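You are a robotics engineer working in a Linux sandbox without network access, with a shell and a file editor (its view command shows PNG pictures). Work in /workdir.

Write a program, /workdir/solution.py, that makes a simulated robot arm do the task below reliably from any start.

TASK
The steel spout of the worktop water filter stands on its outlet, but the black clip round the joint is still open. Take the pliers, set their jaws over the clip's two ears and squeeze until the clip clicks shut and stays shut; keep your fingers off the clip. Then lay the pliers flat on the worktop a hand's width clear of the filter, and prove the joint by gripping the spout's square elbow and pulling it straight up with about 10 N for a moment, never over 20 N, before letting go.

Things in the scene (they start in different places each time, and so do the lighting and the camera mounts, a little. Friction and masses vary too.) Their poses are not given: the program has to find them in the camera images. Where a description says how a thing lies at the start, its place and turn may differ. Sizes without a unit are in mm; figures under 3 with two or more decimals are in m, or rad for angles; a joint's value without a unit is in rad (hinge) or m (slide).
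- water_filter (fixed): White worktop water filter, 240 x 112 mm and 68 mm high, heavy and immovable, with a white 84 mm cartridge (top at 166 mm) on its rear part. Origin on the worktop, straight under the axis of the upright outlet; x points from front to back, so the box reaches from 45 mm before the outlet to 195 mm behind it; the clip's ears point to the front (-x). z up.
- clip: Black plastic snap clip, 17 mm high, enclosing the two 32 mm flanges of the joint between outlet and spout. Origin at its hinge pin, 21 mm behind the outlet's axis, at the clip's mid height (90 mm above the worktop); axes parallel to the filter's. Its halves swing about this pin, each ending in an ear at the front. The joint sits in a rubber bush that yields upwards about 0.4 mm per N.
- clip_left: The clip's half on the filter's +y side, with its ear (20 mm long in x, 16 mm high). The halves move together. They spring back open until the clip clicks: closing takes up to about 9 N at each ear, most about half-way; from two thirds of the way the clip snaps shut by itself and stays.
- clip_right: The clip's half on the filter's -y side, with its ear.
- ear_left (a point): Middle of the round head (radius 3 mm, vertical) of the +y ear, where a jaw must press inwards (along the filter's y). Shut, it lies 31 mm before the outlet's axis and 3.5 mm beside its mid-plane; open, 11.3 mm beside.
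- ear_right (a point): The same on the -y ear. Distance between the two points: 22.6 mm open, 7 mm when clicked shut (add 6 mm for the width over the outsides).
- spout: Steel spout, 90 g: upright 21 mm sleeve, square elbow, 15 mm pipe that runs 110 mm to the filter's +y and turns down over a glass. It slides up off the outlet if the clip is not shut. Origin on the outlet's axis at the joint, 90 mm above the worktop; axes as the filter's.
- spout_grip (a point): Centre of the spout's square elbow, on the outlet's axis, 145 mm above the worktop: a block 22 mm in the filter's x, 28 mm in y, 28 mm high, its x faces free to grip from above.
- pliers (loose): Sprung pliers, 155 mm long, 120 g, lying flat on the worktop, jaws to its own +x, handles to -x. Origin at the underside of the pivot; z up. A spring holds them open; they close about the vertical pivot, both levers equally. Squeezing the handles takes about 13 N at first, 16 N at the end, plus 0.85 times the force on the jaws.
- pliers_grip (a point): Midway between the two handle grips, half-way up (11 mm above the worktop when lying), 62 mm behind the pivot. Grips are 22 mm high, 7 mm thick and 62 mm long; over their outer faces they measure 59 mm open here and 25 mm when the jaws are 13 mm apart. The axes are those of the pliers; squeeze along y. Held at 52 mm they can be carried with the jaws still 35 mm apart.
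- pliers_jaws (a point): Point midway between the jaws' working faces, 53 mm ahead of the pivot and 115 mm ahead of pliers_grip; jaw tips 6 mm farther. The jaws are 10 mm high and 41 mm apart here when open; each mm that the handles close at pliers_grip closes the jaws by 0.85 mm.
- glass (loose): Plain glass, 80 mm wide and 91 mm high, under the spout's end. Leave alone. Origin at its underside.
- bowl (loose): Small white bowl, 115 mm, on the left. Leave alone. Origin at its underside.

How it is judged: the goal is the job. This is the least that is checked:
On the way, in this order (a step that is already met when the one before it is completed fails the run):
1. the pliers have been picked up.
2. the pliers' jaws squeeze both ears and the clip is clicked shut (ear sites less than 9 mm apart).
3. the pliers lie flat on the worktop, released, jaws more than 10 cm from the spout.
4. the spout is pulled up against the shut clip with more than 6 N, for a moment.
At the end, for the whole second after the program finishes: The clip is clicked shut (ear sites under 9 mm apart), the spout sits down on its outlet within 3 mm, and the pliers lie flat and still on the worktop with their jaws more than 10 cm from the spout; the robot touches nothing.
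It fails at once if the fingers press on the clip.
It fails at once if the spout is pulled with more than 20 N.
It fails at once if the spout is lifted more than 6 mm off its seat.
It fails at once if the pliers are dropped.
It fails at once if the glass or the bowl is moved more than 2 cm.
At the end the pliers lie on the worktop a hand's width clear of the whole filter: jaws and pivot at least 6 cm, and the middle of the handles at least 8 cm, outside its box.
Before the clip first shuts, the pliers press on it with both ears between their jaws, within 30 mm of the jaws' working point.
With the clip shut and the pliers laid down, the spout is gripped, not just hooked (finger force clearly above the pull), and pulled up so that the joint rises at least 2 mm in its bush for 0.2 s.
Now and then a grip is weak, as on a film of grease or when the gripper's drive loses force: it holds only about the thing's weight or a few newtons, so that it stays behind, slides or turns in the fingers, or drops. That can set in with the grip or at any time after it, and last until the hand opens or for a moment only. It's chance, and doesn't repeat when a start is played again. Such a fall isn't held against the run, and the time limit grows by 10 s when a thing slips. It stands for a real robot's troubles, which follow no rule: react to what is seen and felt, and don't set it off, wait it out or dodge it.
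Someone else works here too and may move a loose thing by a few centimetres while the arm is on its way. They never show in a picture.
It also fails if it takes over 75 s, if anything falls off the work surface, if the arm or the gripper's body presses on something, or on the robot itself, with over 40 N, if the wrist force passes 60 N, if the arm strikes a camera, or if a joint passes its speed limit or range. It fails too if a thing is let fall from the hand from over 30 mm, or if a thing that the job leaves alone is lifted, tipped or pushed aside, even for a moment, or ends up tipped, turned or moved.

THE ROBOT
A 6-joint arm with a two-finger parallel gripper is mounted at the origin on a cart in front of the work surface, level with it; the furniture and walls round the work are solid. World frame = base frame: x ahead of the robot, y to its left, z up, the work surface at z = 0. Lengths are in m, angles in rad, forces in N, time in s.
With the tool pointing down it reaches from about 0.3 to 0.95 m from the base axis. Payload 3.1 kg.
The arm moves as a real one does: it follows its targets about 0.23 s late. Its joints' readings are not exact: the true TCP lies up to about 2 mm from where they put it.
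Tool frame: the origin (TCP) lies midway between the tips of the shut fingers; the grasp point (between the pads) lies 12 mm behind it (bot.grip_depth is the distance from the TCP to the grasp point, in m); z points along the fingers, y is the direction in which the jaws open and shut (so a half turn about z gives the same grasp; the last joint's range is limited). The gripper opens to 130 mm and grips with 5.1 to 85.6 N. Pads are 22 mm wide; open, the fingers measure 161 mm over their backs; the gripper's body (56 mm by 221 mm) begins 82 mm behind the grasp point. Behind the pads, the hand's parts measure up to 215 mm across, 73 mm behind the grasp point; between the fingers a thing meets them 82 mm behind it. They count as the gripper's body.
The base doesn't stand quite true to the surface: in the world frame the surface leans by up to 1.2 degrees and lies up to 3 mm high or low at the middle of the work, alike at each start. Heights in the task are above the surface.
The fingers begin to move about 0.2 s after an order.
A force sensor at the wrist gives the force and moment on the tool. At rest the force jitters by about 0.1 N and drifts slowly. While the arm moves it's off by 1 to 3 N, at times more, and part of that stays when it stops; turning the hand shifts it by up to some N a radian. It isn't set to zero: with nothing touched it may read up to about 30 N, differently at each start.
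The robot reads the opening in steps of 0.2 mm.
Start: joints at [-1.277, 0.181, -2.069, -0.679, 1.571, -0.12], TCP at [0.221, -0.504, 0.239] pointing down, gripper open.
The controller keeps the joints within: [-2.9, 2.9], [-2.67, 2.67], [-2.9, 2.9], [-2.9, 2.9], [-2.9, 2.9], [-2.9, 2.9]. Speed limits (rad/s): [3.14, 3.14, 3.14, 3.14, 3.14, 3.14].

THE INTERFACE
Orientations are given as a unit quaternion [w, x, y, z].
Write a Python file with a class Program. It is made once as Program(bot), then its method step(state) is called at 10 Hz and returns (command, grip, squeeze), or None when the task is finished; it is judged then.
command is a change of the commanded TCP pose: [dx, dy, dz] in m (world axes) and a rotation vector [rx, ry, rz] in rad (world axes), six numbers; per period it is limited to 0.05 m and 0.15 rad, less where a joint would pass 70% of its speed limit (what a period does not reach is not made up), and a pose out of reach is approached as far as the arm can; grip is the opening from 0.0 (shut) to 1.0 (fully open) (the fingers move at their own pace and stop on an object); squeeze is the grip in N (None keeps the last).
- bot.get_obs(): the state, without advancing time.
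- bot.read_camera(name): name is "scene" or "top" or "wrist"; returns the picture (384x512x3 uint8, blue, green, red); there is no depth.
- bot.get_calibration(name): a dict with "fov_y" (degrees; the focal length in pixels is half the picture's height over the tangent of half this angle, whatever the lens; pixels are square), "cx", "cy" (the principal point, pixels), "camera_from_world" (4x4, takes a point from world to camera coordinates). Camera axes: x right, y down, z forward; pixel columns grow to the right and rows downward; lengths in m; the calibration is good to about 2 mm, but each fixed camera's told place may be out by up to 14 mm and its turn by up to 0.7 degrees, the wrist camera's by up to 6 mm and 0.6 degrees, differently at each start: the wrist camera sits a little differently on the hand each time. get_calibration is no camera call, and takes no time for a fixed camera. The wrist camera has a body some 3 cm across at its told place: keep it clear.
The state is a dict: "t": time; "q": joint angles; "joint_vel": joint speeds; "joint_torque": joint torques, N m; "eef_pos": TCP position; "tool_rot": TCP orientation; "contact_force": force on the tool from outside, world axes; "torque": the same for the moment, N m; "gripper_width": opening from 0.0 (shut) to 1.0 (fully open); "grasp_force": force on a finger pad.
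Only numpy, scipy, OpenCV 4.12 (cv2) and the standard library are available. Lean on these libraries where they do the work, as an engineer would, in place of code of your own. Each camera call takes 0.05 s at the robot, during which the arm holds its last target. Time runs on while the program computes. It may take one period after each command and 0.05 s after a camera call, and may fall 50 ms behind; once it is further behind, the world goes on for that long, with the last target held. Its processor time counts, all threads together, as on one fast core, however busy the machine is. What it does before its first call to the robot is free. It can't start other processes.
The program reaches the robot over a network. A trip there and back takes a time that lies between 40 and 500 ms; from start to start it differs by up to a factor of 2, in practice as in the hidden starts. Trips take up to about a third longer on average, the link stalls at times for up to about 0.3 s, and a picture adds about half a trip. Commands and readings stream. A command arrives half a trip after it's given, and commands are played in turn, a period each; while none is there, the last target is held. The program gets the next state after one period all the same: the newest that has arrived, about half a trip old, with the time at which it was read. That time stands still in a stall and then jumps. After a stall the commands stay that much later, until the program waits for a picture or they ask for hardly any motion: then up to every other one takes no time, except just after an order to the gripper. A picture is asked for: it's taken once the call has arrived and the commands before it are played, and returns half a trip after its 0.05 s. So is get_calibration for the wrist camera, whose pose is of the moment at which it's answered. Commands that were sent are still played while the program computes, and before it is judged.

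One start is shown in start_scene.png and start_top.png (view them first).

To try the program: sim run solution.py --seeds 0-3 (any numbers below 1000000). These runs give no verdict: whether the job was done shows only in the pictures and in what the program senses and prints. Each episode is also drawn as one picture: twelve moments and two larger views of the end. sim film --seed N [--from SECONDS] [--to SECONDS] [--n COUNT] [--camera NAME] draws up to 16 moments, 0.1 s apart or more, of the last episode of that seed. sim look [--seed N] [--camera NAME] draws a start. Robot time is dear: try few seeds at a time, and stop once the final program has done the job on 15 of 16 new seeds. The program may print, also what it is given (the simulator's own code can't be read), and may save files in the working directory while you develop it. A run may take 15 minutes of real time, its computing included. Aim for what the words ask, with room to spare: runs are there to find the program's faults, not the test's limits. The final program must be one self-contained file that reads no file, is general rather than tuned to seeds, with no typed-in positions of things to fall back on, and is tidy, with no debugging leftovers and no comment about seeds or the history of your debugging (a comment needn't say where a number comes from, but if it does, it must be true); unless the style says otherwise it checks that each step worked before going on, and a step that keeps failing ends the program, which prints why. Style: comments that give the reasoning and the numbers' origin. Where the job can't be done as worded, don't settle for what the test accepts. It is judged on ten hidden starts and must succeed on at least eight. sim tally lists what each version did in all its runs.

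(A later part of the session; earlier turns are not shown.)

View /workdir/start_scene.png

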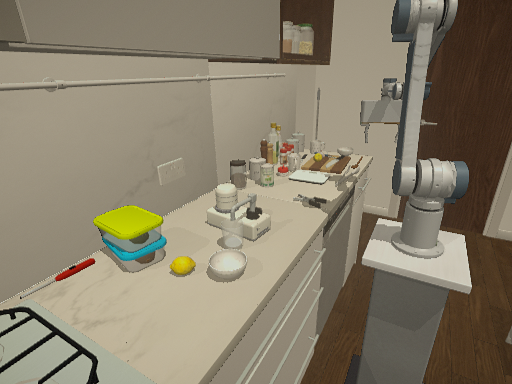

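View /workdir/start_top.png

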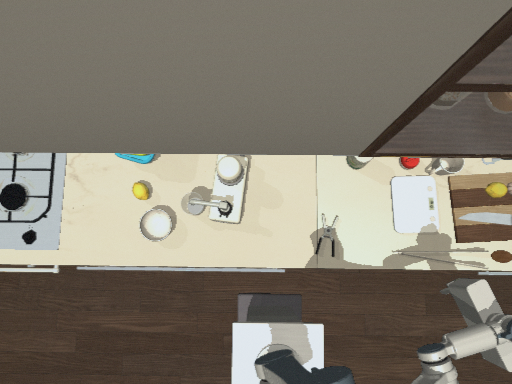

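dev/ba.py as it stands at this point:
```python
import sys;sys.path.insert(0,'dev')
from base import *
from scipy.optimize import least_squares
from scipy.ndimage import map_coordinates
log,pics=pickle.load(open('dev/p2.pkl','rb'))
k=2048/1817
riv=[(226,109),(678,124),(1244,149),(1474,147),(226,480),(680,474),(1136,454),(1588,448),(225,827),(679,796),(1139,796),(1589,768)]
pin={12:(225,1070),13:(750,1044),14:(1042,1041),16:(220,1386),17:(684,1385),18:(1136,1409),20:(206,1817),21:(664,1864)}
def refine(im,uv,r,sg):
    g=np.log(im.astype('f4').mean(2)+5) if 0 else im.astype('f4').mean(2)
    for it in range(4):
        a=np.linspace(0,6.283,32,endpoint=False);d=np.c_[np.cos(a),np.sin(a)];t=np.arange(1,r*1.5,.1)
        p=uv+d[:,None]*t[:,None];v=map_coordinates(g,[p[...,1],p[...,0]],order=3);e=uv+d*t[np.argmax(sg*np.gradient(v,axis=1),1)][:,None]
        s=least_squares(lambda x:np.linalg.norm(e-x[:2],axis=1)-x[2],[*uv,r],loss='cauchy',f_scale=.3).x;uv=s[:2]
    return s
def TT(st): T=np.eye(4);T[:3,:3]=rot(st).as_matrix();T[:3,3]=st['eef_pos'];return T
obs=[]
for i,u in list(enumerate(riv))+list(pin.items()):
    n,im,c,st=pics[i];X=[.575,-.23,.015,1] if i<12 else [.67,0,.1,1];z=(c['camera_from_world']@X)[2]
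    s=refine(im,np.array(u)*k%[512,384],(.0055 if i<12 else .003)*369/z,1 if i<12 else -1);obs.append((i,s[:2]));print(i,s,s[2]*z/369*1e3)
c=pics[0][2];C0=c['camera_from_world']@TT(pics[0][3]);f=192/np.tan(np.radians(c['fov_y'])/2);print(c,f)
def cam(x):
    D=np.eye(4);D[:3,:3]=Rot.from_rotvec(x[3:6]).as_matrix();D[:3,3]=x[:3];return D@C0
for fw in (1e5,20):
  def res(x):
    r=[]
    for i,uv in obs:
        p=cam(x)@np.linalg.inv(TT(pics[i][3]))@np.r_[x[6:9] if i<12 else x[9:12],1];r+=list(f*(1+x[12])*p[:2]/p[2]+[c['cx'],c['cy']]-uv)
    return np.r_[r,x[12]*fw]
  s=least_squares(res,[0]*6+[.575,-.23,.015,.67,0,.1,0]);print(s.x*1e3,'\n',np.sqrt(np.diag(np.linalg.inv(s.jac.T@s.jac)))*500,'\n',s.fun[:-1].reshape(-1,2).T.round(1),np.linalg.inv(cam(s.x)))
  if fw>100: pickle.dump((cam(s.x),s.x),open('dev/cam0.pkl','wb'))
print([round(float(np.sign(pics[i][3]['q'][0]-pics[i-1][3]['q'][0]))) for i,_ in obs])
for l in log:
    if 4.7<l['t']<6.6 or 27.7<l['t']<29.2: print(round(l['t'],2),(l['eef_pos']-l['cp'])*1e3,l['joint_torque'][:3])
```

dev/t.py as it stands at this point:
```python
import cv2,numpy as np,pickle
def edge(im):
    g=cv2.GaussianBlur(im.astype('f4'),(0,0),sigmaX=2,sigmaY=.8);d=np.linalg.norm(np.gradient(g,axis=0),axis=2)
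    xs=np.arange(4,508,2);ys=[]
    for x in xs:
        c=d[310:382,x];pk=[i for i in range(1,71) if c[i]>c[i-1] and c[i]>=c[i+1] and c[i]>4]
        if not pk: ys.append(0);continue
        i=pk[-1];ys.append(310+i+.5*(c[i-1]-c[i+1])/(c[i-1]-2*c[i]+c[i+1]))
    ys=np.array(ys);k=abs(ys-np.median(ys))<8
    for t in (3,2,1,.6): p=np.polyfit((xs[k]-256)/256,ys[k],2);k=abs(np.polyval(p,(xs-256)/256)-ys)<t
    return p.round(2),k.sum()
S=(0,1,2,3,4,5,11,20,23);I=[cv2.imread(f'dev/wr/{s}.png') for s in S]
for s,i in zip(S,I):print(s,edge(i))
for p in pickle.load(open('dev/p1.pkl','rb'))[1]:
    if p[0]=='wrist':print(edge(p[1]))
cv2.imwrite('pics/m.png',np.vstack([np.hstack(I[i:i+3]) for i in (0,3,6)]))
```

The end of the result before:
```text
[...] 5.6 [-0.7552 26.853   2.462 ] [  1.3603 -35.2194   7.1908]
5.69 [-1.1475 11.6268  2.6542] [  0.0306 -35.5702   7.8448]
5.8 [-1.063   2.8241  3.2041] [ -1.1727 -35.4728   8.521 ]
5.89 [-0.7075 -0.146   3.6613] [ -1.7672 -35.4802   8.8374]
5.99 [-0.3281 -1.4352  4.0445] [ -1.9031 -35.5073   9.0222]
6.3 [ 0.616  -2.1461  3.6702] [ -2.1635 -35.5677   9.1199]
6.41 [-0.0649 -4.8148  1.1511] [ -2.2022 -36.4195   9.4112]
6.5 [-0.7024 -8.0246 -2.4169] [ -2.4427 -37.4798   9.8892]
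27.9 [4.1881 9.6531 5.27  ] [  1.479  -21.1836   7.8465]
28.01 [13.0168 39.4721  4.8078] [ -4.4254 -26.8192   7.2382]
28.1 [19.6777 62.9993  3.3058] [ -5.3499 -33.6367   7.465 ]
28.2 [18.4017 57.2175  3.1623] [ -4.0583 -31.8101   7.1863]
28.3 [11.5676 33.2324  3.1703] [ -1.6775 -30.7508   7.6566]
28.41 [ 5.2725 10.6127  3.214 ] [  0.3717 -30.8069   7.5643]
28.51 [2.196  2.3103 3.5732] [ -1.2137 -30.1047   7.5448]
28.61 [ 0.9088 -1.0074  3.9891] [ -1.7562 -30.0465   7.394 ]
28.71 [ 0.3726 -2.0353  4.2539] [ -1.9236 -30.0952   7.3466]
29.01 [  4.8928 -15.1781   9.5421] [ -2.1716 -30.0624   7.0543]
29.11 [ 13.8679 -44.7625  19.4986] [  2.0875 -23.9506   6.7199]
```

```bash
cd /workdir; cat dev/base.py - > dev/p3.py <<'E'
class Program(Base):
    name='p3'
    def run(s):
        P=np.array([0.512,-0.2301,0.045])
        yield from s.move(P+[0,0,.05],hand(0))
        for d in ([0,.08,0],[0,-.08,0],[0,.006,0],[0,-.006,0],[.06,0,0],[-.06,0,0],[0,0,.06]):
            yield from s.move(P+d,settle=3)
            yield from s.move(P,settle=5);s.snap();s.snap()
            yield from s.wait(8);s.snap()
E
sim run dev/p3.py --seeds 0 | head -3
cat > dev/t.py <<'E'
src=open('dev/ba.py').read();exec(src[:src.index('obs=[]')])
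log,pics=pickle.load(open('dev/p3.pkl','rb'));C,x=pickle.load(open('dev/cam0.pkl','rb'))
for i,(n,im,c,st) in enumerate(pics):
    s=refine(im,np.array([252,131.]),10,1);s=refine(im,s[:2],10,1)
    a=back(c,s[:2],.015);b=back(dict(c,camera_from_world=C@np.linalg.inv(TT(st))),s[:2],.015)
    print(i,round(st['t'],2),s.round(1),(a*1e3).round(1)[:2],(b*1e3).round(1)[:2],(st['eef_pos']*1e3).round(1),st['q'],st['joint_torque'][0].round(1))
for l in log:
    if pics[0][3]['t']-1<l['t']<pics[2][3]['t']: print(round(l['t'],2),(l['eef_pos']-l['cp'])*1e3,l['joint_torque'][:3],l['joint_vel'][0])
E
python3 dev/t.py
```

```text
seed 0: ran (23.86 s)
  peaks (forces smoothed over 0.04 s; joint_speed as a share of its limit): {'wrist_N': 3.32, 'joint_speed': 0.22}
  printed:
0 4.08 [254.2 131.   10.3] [ 572.5 -230.4] [ 573.7 -229.4] [ 513.2 -230.2   49.6] [-0.5432  0.6041 -2.2489 -1.2919  1.5802 -0.5445] -1.9
1 4.28 [256.5 132.8  10.2] [ 570.7 -233.6] [ 571.9 -232.6] [ 512.5 -231.9   49.7] [-0.5448  0.6041 -2.2486 -1.2918  1.5766 -0.5448] -2.2
2 5.3 [252.7 131.   10.2] [ 571.1 -232.5] [ 572.3 -231.6] [ 511.9 -232.9   49.5] [-0.5463  0.6044 -2.2485 -1.2915  1.5752 -0.5448] -2.2
3 7.11 [252.1 131.6  10.2] [ 570.9 -232.5] [ 572.1 -231.5] [ 512.  -233.1   49.5] [-0.5468  0.6044 -2.2481 -1.2913  1.5757 -0.5449] 1.5
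4 7.31 [252.3 131.1  10.2] [ 571.1 -232.5] [ 572.3 -231.5] [ 512.  -233.    49.6] [-0.5466  0.6043 -2.2484 -1.2915  1.5754 -0.5447] 1.5
5 8.32 [252.8 131.1  10.1] [ 571.2 -232.6] [ 572.3 -231.6] [ 512.  -232.8   49.6] [-0.5462  0.6042 -2.2485 -1.2915  1.5752 -0.5447] 1.5
6 9.93 [252.9 131.4  10.2] [ 571.  -232.7] [ 572.2 -231.7] [ 512.1 -232.9   49.9] [-0.5462  0.6037 -2.2487 -1.2918  1.5752 -0.5446] -2.3
7 10.13 [252.8 131.2  10.1] [ 571.1 -232.6] [ 572.3 -231.6] [ 512.  -232.9   49.6] [-0.5462  0.6041 -2.2486 -1.2917  1.5752 -0.5447] -2.2
8 11.14 [252.7 131.2  10.2] [ 571.1 -232.6] [ 572.2 -231.6] [ 512.  -232.9   49.6] [-0.5463  0.6042 -2.2485 -1.2915  1.5752 -0.5447] -2.2
9 12.76 [253.1 131.4  10.2] [ 571.1 -232.6] [ 572.2 -231.6] [ 512.  -232.7   49.3] [-0.5463  0.6047 -2.2483 -1.2913  1.5759 -0.5448] 1.5
10 12.96 [253.1 131.2  10.2] [ 571.2 -232.7] [ 572.3 -231.7] [ 512.  -232.8   49.5] [-0.5462  0.6044 -2.2484 -1.2914  1.5755 -0.5448] 1.5
11 13.97 [252.8 131.2  10.2] [ 571.1 -232.6] [ 572.3 -231.6] [ 512.  -232.8   49.6] [-0.5462  0.6042 -2.2485 -1.2916  1.5752 -0.5447] 1.5
12 15.57 [255.5 134.   10.2] [ 570.4 -233. ] [ 571.6 -232. ] [ 512.9 -231.8   49.5] [-0.5445  0.6047 -2.2475 -1.2908  1.5767 -0.5444] -2.2
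13 15.78 [254.2 132.2  10.3] [ 570.8 -233. ] [ 572. -232.] [ 512.3 -232.5   49.5] [-0.5457  0.6043 -2.2483 -1.2914  1.5758 -0.5447] -2.2
14 16.88 [252.7 131.1  10.2] [ 571.1 -232.6] [ 572.3 -231.6] [ 512.  -232.9   49.6] [-0.5463  0.6042 -2.2485 -1.2915  1.5752 -0.5447] -2.2
15 18.48 [253.4 129.8  10.1] [ 571.6 -232.8] [ 572.8 -231.8] [ 511.7 -232.7   49.6] [-0.5466  0.6038 -2.2495 -1.2923  1.5759 -0.545 ] 1.5
16 18.68 [253.  130.7  10.2] [ 571.3 -232.7] [ 572.5 -231.7] [ 511.9 -232.8   49.6] [-0.5464  0.6042 -2.2488 -1.2917  1.5755 -0.5448] 1.6
17 19.69 [252.7 131.1  10.3] [ 571.2 -232.6] [ 572.4 -231.6] [ 512.  -232.9   49.6] [-0.5462  0.6042 -2.2485 -1.2916  1.5752 -0.5448] 1.5
18 21.31 [252.2 131.8  10.2] [ 571.  -232.4] [ 572.1 -231.4] [ 512.3 -233.    50.1] [-0.5461  0.6032 -2.2479 -1.2906  1.575  -0.5448] 1.0
19 21.52 [252.4 131.6  10.3] [ 571.  -232.5] [ 572.1 -231.4] [ 512.1 -232.9   49.7] [-0.5461  0.604  -2.2483 -1.2914  1.575  -0.5447] 0.8
20 22.53 [252.8 131.1  10.3] [ 571.2 -232.6] [ 572.3 -231.6] [ 512.  -232.8   49.6] [-0.5461  0.6042 -2.2485 -1.2916  1.5751 -0.5447] 0.1
3.17 [ 0.8605 35.1511  5.6452] [ -2.9356 -21.3896   5.7449] -0.017144420638886167
3.27 [-0.1441 57.452   4.7355] [ -5.3525 -21.1907  12.2364] -0.20839578864888123
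3.38 [ 0.4274 51.7754  4.6963] [ -3.7581 -21.3341  11.3165] -0.3501117547069981
3.48 [ 0.4775 29.5093  4.7151] [ -1.6923 -22.1017  10.5979] -0.3397394130910391
3.57 [-0.9883 11.0853  4.6715] [  3.5131 -23.0281  10.1936] -0.2316033790843615
3.67 [-0.8889  2.6058  4.5831] [ -0.776  -22.7387  10.9561] -0.0917620993057514
3.77 [-0.6425 -0.9667  4.5242] [ -1.6708 -22.5791  11.2271] -0.029477121794764062
3.87 [-0.3883 -1.9705  4.5355] [ -1.8886 -22.5263  11.3431] -0.007381197234489946
4.39 [ 0.2826 -2.2183  4.6169] [ -2.1894 -21.8916  11.4656] -0.005740186899165588
4.48 [ 0.1488 -2.4812  4.6135] [ -2.233  -21.7285  11.4839] -0.0033946107916888618
4.59 [ 0.0151 -2.6179  4.4727] [ -2.1948 -22.4392  11.4842] -0.0010181993681031183
4.68 [-0.0264 -2.6851  4.4576] [ -2.205  -22.5488  11.5209] -0.0005751976629689504
4.79 [-0.042  -2.7164  4.4517] [ -2.2585 -22.5085  11.5778] 0.0003066376535774256
4.88 [-0.0621 -2.7407  4.4419] [ -2.2621 -22.5282  11.6243] 0.00037104575046763175
4.99 [-0.049  -2.7546  4.457 ] [ -2.2131 -22.531   11.5995] -0.0001779027110112865
5.09 [-0.0806 -2.7577  4.4335] [ -2.2788 -22.5091  11.6285] 0.001373042380634287
```

```bash
cd /workdir; python3 - <<'E'
s=open('dev/ba.py').read()
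s=s.replace("k=2048/1817","""k=2048/1817
l3=pickle.load(open('dev/p3.pkl','rb'))[0][-1];dp=l3['eef_pos']-l3['cp'];dR=Rot.from_quat(l3['cR']).inv()*rot(l3)
for p in pics:
    l=[l for l in log if l['t']<p[3]['t']-.05][-1];st=p[3];a=l['cp']+dp
    st['eef_pos']=(a+l['eef_pos'])/2;st['tool_rot']=Rot.concatenate([Rot.from_quat(l['cR'])*dR,rot(l)]).mean().as_quat(scalar_first=True)
""").replace(",21:(664,1864)","").replace("0,.1,0])","0,.1,0],loss='cauchy',f_scale=.7,x_scale=.001)")
s=s[:s.index('print([round')]
open('dev/ba.py','w').write(s)
E
python3 dev/ba.py | tail -18
python3 - <<'E'
import pickle,numpy as np
np.set_printoptions(precision=2,suppress=True)
log,pics=pickle.load(open('/workdir/dev/p3.pkl','rb'))
for l in log:
    if 14<l['t']<16.3: print(round(l['t'],3),l['cp']*1e3,(l['eef_pos']-l['cp'])*1e3)
E
```

```text
{'fov_y': 54.99783265938381, 'cx': 259.3270242763023, 'cy': 192.21376845000958, 'camera_from_world': array([[-0.0019, -1.    , -0.0005, -0.2353],
       [-0.9651,  0.0017,  0.262 ,  0.4883],
       [-0.262 ,  0.001 , -0.9651,  0.4787],
       [ 0.    ,  0.    ,  0.    ,  1.    ]])} 368.8456009550443
[   4.0359    2.1274   -1.0341   -1.0089   -6.7259    9.1378  573.0349 -229.6949   13.8176  669.6086    4.8183   99.4721    0.    ] 
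 [0.7952 0.6447 0.5993 2.3388 2.9176 2.7397 0.2263 0.2201 0.4544 0.2691 0.3354 0.398  0.005 ] 
 [[-0.   0.3  0.1  0.1  0.1 -0.5 -1.9 -0.1  0.6  0.1  0.4 -0.1  0.6  0.3 -0.1 -0.2 -0.3 -0.6 -0.3]
 [ 0.3 -0.1  0.3 -0.5 -0.3 -0.  -0.   0.3 -0.6  0.   0.2  0.1 -0.3 -0.2  0.2 -1.9  0.7  0.4 -0.3]] [[ 0.0108 -0.9625 -0.2712  0.0845]
 [ 0.9999  0.0097  0.0054 -0.0003]
 [-0.0026 -0.2712  0.9625 -0.1769]
 [ 0.      0.      0.      1.    ]]
[   4.0282    1.9366   -0.3638   -1.8483   -6.681     9.1915  573.0301 -229.6905   13.7808  669.6121    4.827    99.5051    3.4441] 
 [ 0.7902  0.9264  2.4071  3.7392  2.9074  2.7664  0.2268  0.218   0.473   0.2696  0.3331  0.414  11.9901] 
 [[-0.   0.3  0.1  0.   0.1 -0.5 -1.9 -0.1  0.6  0.1  0.4 -0.1  0.6  0.2 -0.  -0.2 -0.3 -0.6 -0.3]
 [ 0.3 -0.1  0.4 -0.5 -0.3  0.  -0.1  0.3 -0.5  0.   0.2  0.1 -0.3 -0.2  0.2 -1.9  0.7  0.3 -0.3]] [[ 0.0108 -0.9627 -0.2704  0.0845]
 [ 0.9999  0.0097  0.0054 -0.0003]
 [-0.0026 -0.2704  0.9627 -0.1776]
 [ 0.      0.      0.      1.    ]]
14.067 [ 527.  -230.1   45. ] [-14.98  -2.74   4.56]
14.167 [ 557.  -230.1   45. ] [-44.6   -3.16   4.75]
14.258 [ 572.  -230.1   45. ] [-51.66  -4.62   5.58]
14.358 [ 572.  -230.1   45. ] [-34.44  -5.5    5.8 ]
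14.458 [ 572.  -230.1   45. ] [-16.89  -3.31   6.03]
14.567 [ 572.  -230.1   45. ] [-6.75 -2.37  5.84]
14.658 [ 557.  -230.1   45. ] [11.83 -2.38  5.36]
14.758 [ 527.  -230.1   45. ] [42.71 -2.58  5.11]
14.858 [ 512.  -230.1   45. ] [50.44 -1.94  3.57]
14.958 [ 512.  -230.1   45. ] [33.5  -2.04  2.91]
15.067 [ 512.  -230.1   45. ] [15.43 -3.3   2.72]
15.167 [ 512.  -230.1   45. ] [ 6.25 -4.38  3.13]
15.267 [ 512.  -230.1   45. ] [ 2.49 -4.12  3.71]
15.367 [ 512.  -230.1   45. ] [ 1.39 -2.74  4.1 ]
15.883 [ 512.  -230.1   45. ] [ 0.12 -2.61  4.55]
15.983 [ 512.  -230.1   45. ] [ 0.07 -2.7   4.55]
16.075 [ 512.  -230.1   45. ] [ 0.04 -2.74  4.56]
16.183 [ 512.  -230.1   45. ] [ 0.02 -2.76  4.56]
16.275 [ 512.  -230.1   45. ] [-0.   -2.77  4.56]
```

```bash
cd /workdir; cat > dev/d0.py <<'E'
src=open('dev/ba.py').read();exec(src[:src.index('obs=[]')])
C,x0=pickle.load(open('dev/cam0.pkl','rb'));c=pics[0][2];f=368.8456
K=np.array([[f,0,c['cx']],[0,f,c['cy']],[0,0,1]])
p1=pickle.load(open('dev/p1.pkl','rb'))[1];pics=pics+[p1[i] for i in (6,8,9,10,11,4)]
def ortho(i,O,ex,ey,xr,yr,s,gam=.6,tool=False):
    P=K@(C@(np.eye(4) if tool else np.linalg.inv(TT(pics[i][3]))))[:3]
    X,Y=np.meshgrid(np.arange(xr[0],xr[1],1/s),np.arange(yr[1],yr[0],-1/s))
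    W=O+1e-3*(X[...,None]*ex+Y[...,None]*ey);p=W@P[:,:3].T+P[:,3];p=(p[...,:2]/p[...,2:]).astype('f4')
    o=cv2.remap(pics[i][1],p,None,cv2.INTER_CUBIC);o=(255*(o/200).clip(0,1)**gam).astype('u1')
    for a in range(-200,200,10):
        for b in range(-200,200,10): cv2.circle(o,(int((a-xr[0])*s),int((yr[1]-b)*s)),2 if a*b==0 else 1,(0,0,255),-1)
    cv2.putText(o,str(i),(5,20),0,.7,(0,255,0),2)
    return o
E
cat > dev/t.py <<'E'
exec(open('dev/d0.py').read())
y=-.305;ex=np.array([np.cos(y),np.sin(y),0]);ey=np.array([-ex[1],ex[0],0]);O=x0[9:12]-.021*ex-[0,0,.002]
I=[ortho(i,O,ex,ey,(-50,35),(-40,40),6) for i in (12,13,14,15,16,17,20,21,23,24,25,26)]
cv2.imwrite('pics/m.png',np.vstack([np.hstack(I[i:i+4]) for i in (0,4,8)]))
y=-.02;ex=np.array([np.cos(y),np.sin(y),0]);ey=np.array([-ex[1],ex[0],0]);O=x0[6:9]
I=[ortho(i,O,ex,ey,(-105,65),(-45,45),6) for i in (1,4,5,8,27,7)]
cv2.imwrite('pics/m2.png',np.vstack([np.hstack(I[i:i+2]) for i in (0,2,4)]))
E
python3 dev/t.py
```

View /workdir/pics/m.png

View /workdir/pics/m2.png

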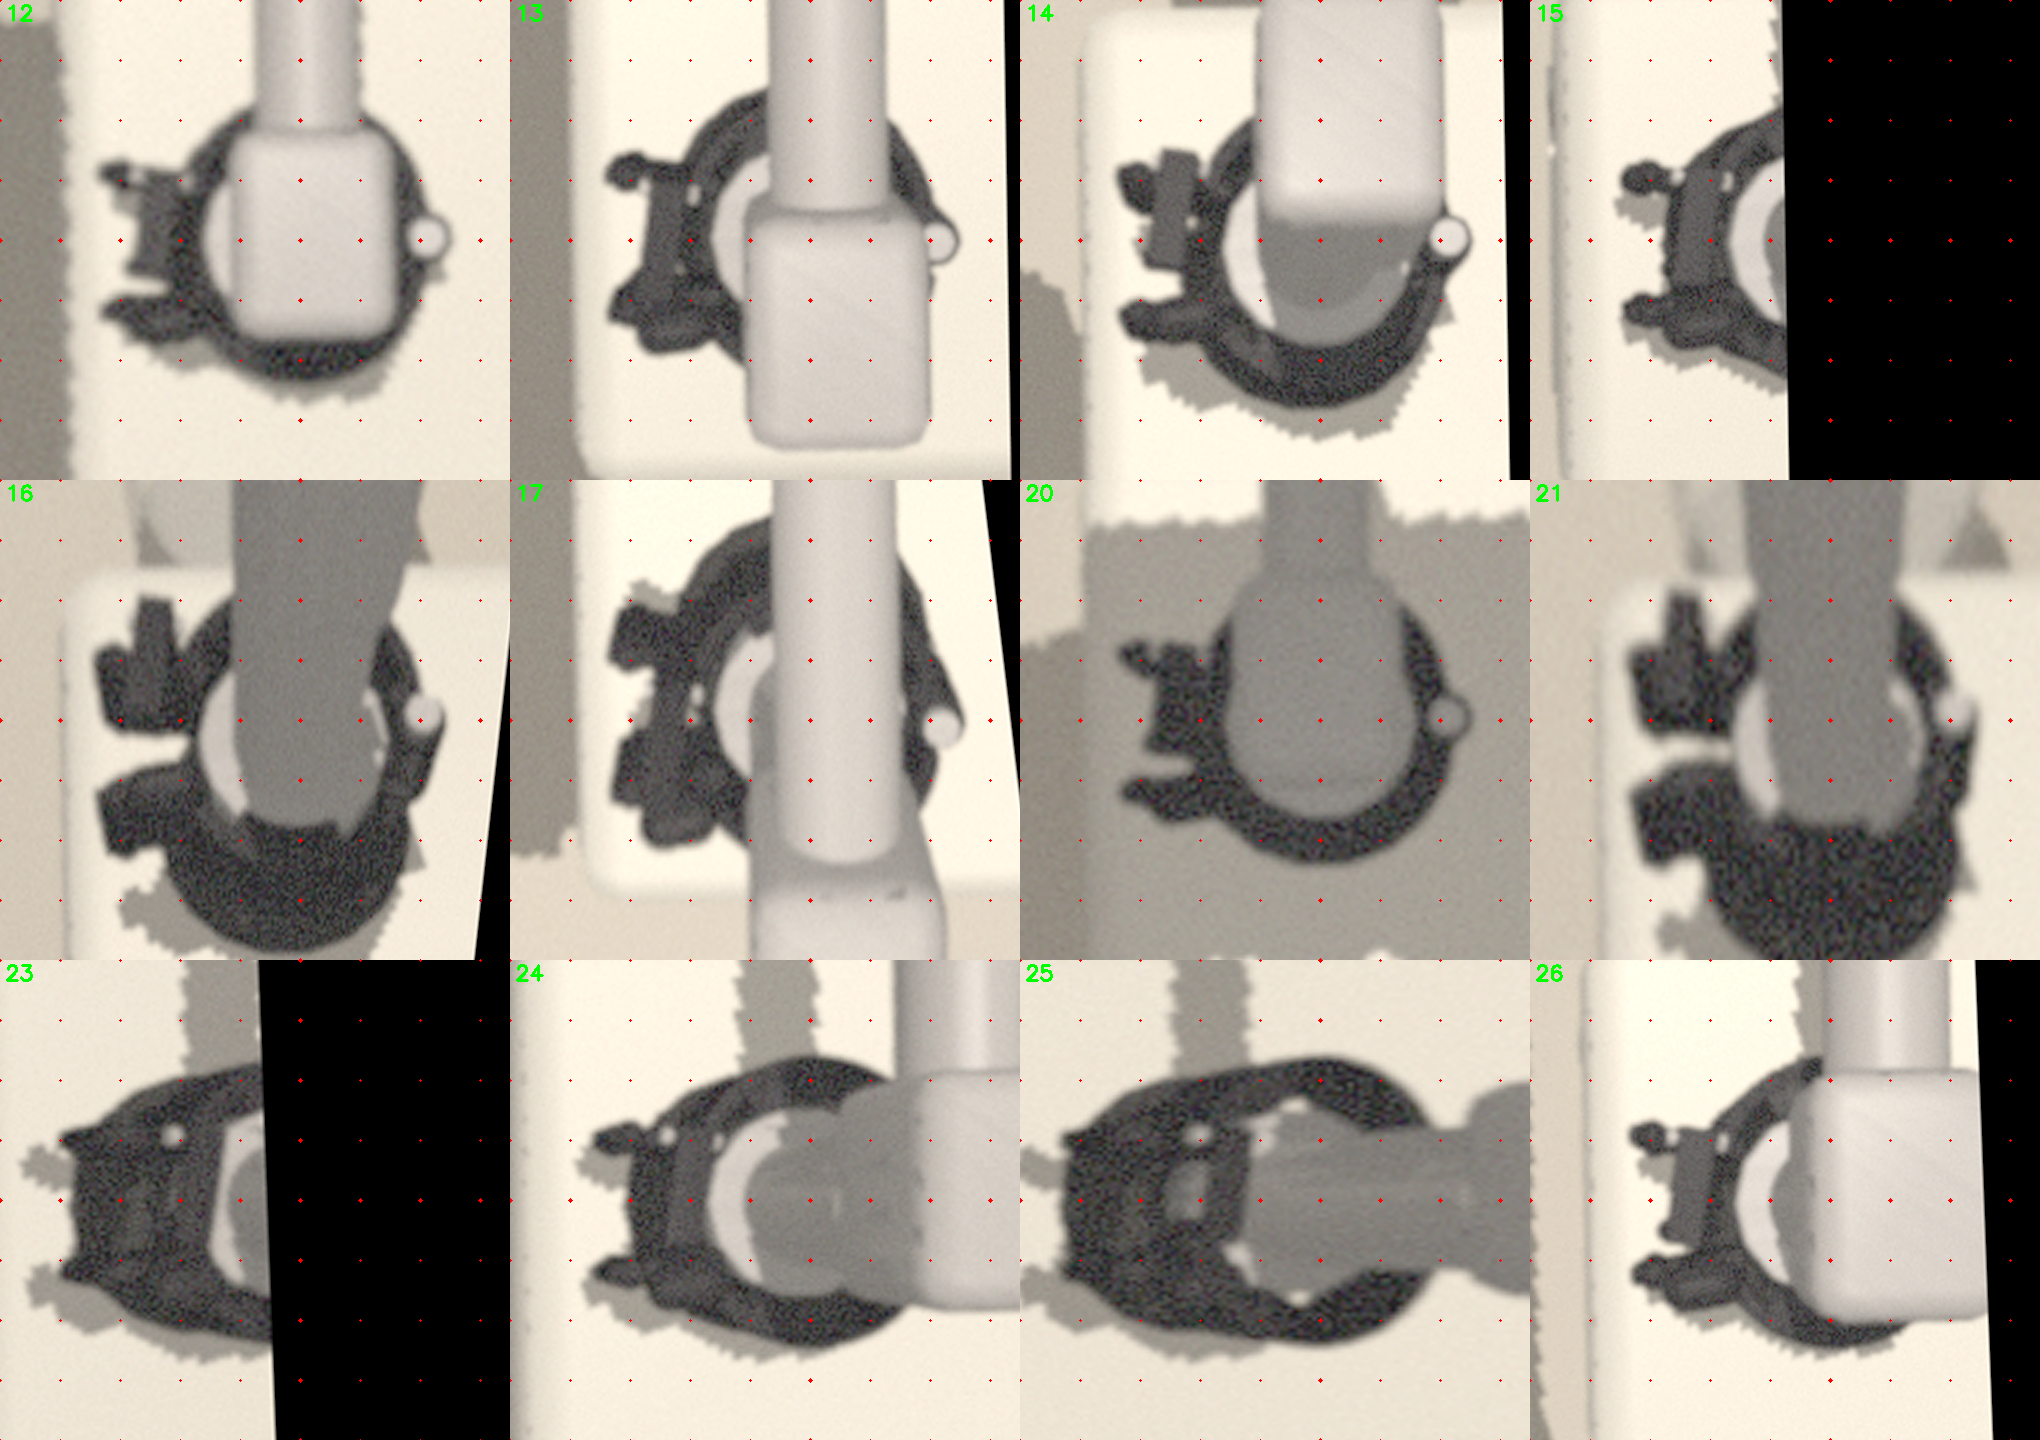

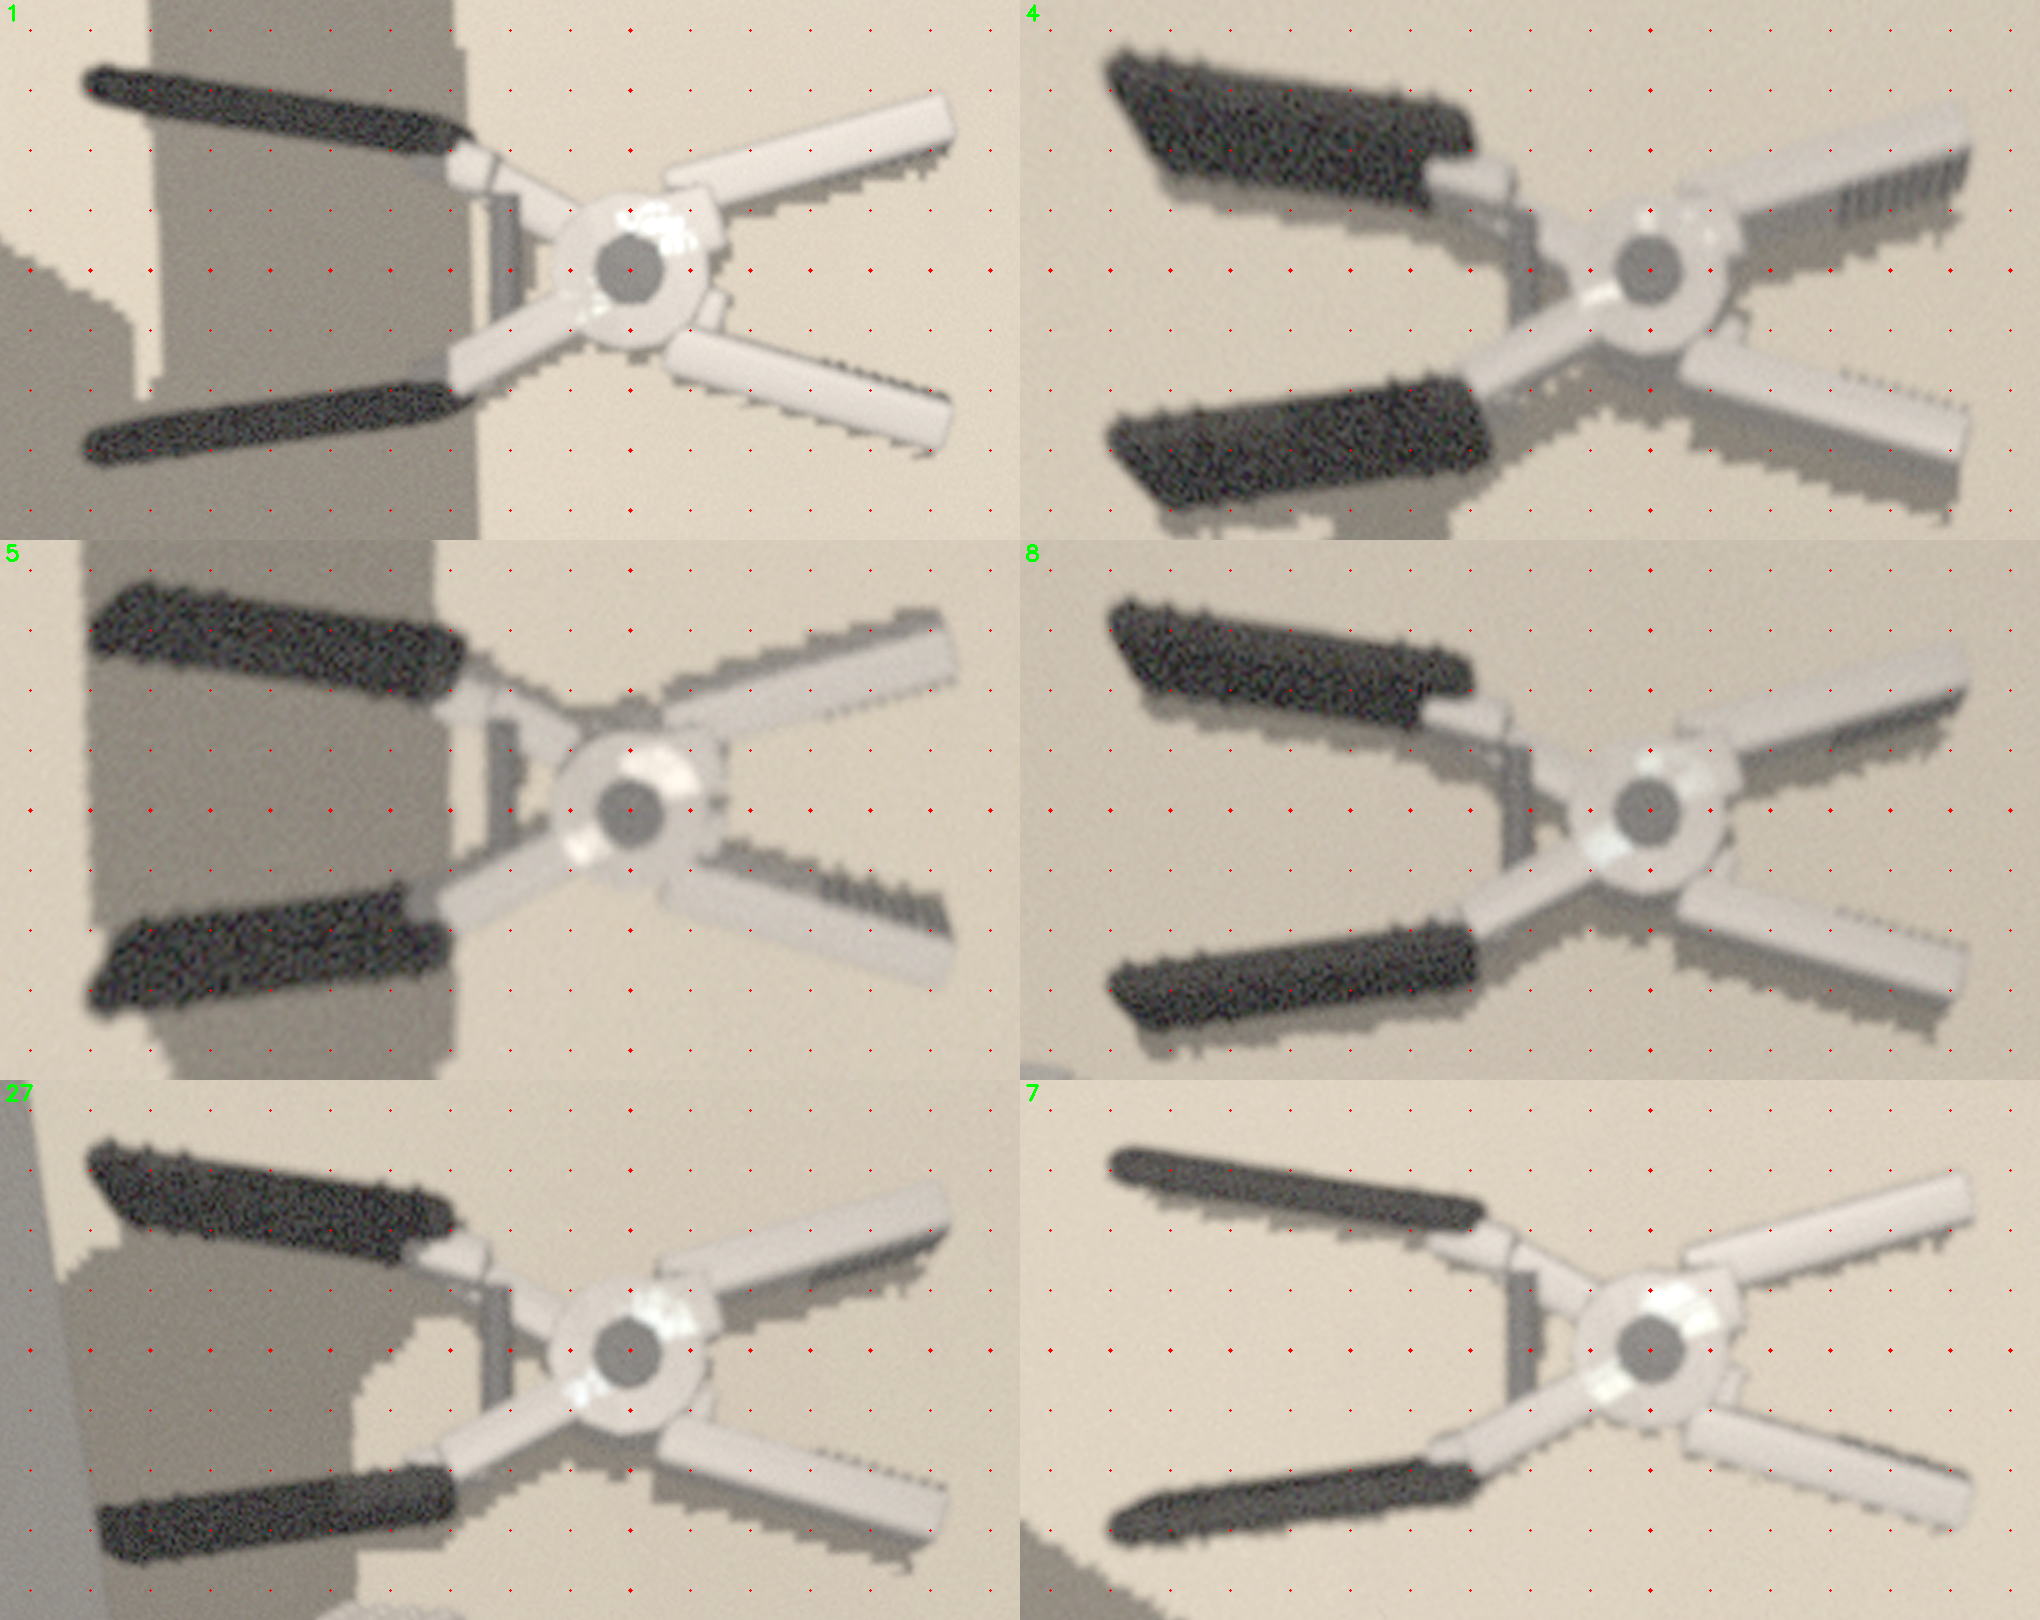

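```bash
cd /workdir; cat > dev/t.py <<'E'
exec(open('dev/d0.py').read())
m=np.median([pics[i][1] for i in range(22)],0).astype('u1')
def z(im,x0,y0=225,w=150,h=125,s=6):
    o=cv2.resize(im[y0:y0+h,x0:x0+w],None,fx=s,fy=s,interpolation=cv2.INTER_CUBIC);o=cv2.convertScaleAbs(o,alpha=1.7)
    for a in range(0,512,10):
        for b in range(0,384,10): cv2.circle(o,(int((a-x0+.5)*s),int((b-y0+.5)*s)),3 if a%50==0==b%50 else 1,(0,0,255),-1)
    return o
cv2.imwrite('pics/m.png',np.vstack([np.hstack([z(m,0),z(m,362)]),np.hstack([z(p1[6][1],50),z(p1[9][1],190)])]))
E
python3 dev/t.py
```

View /workdir/pics/m.png

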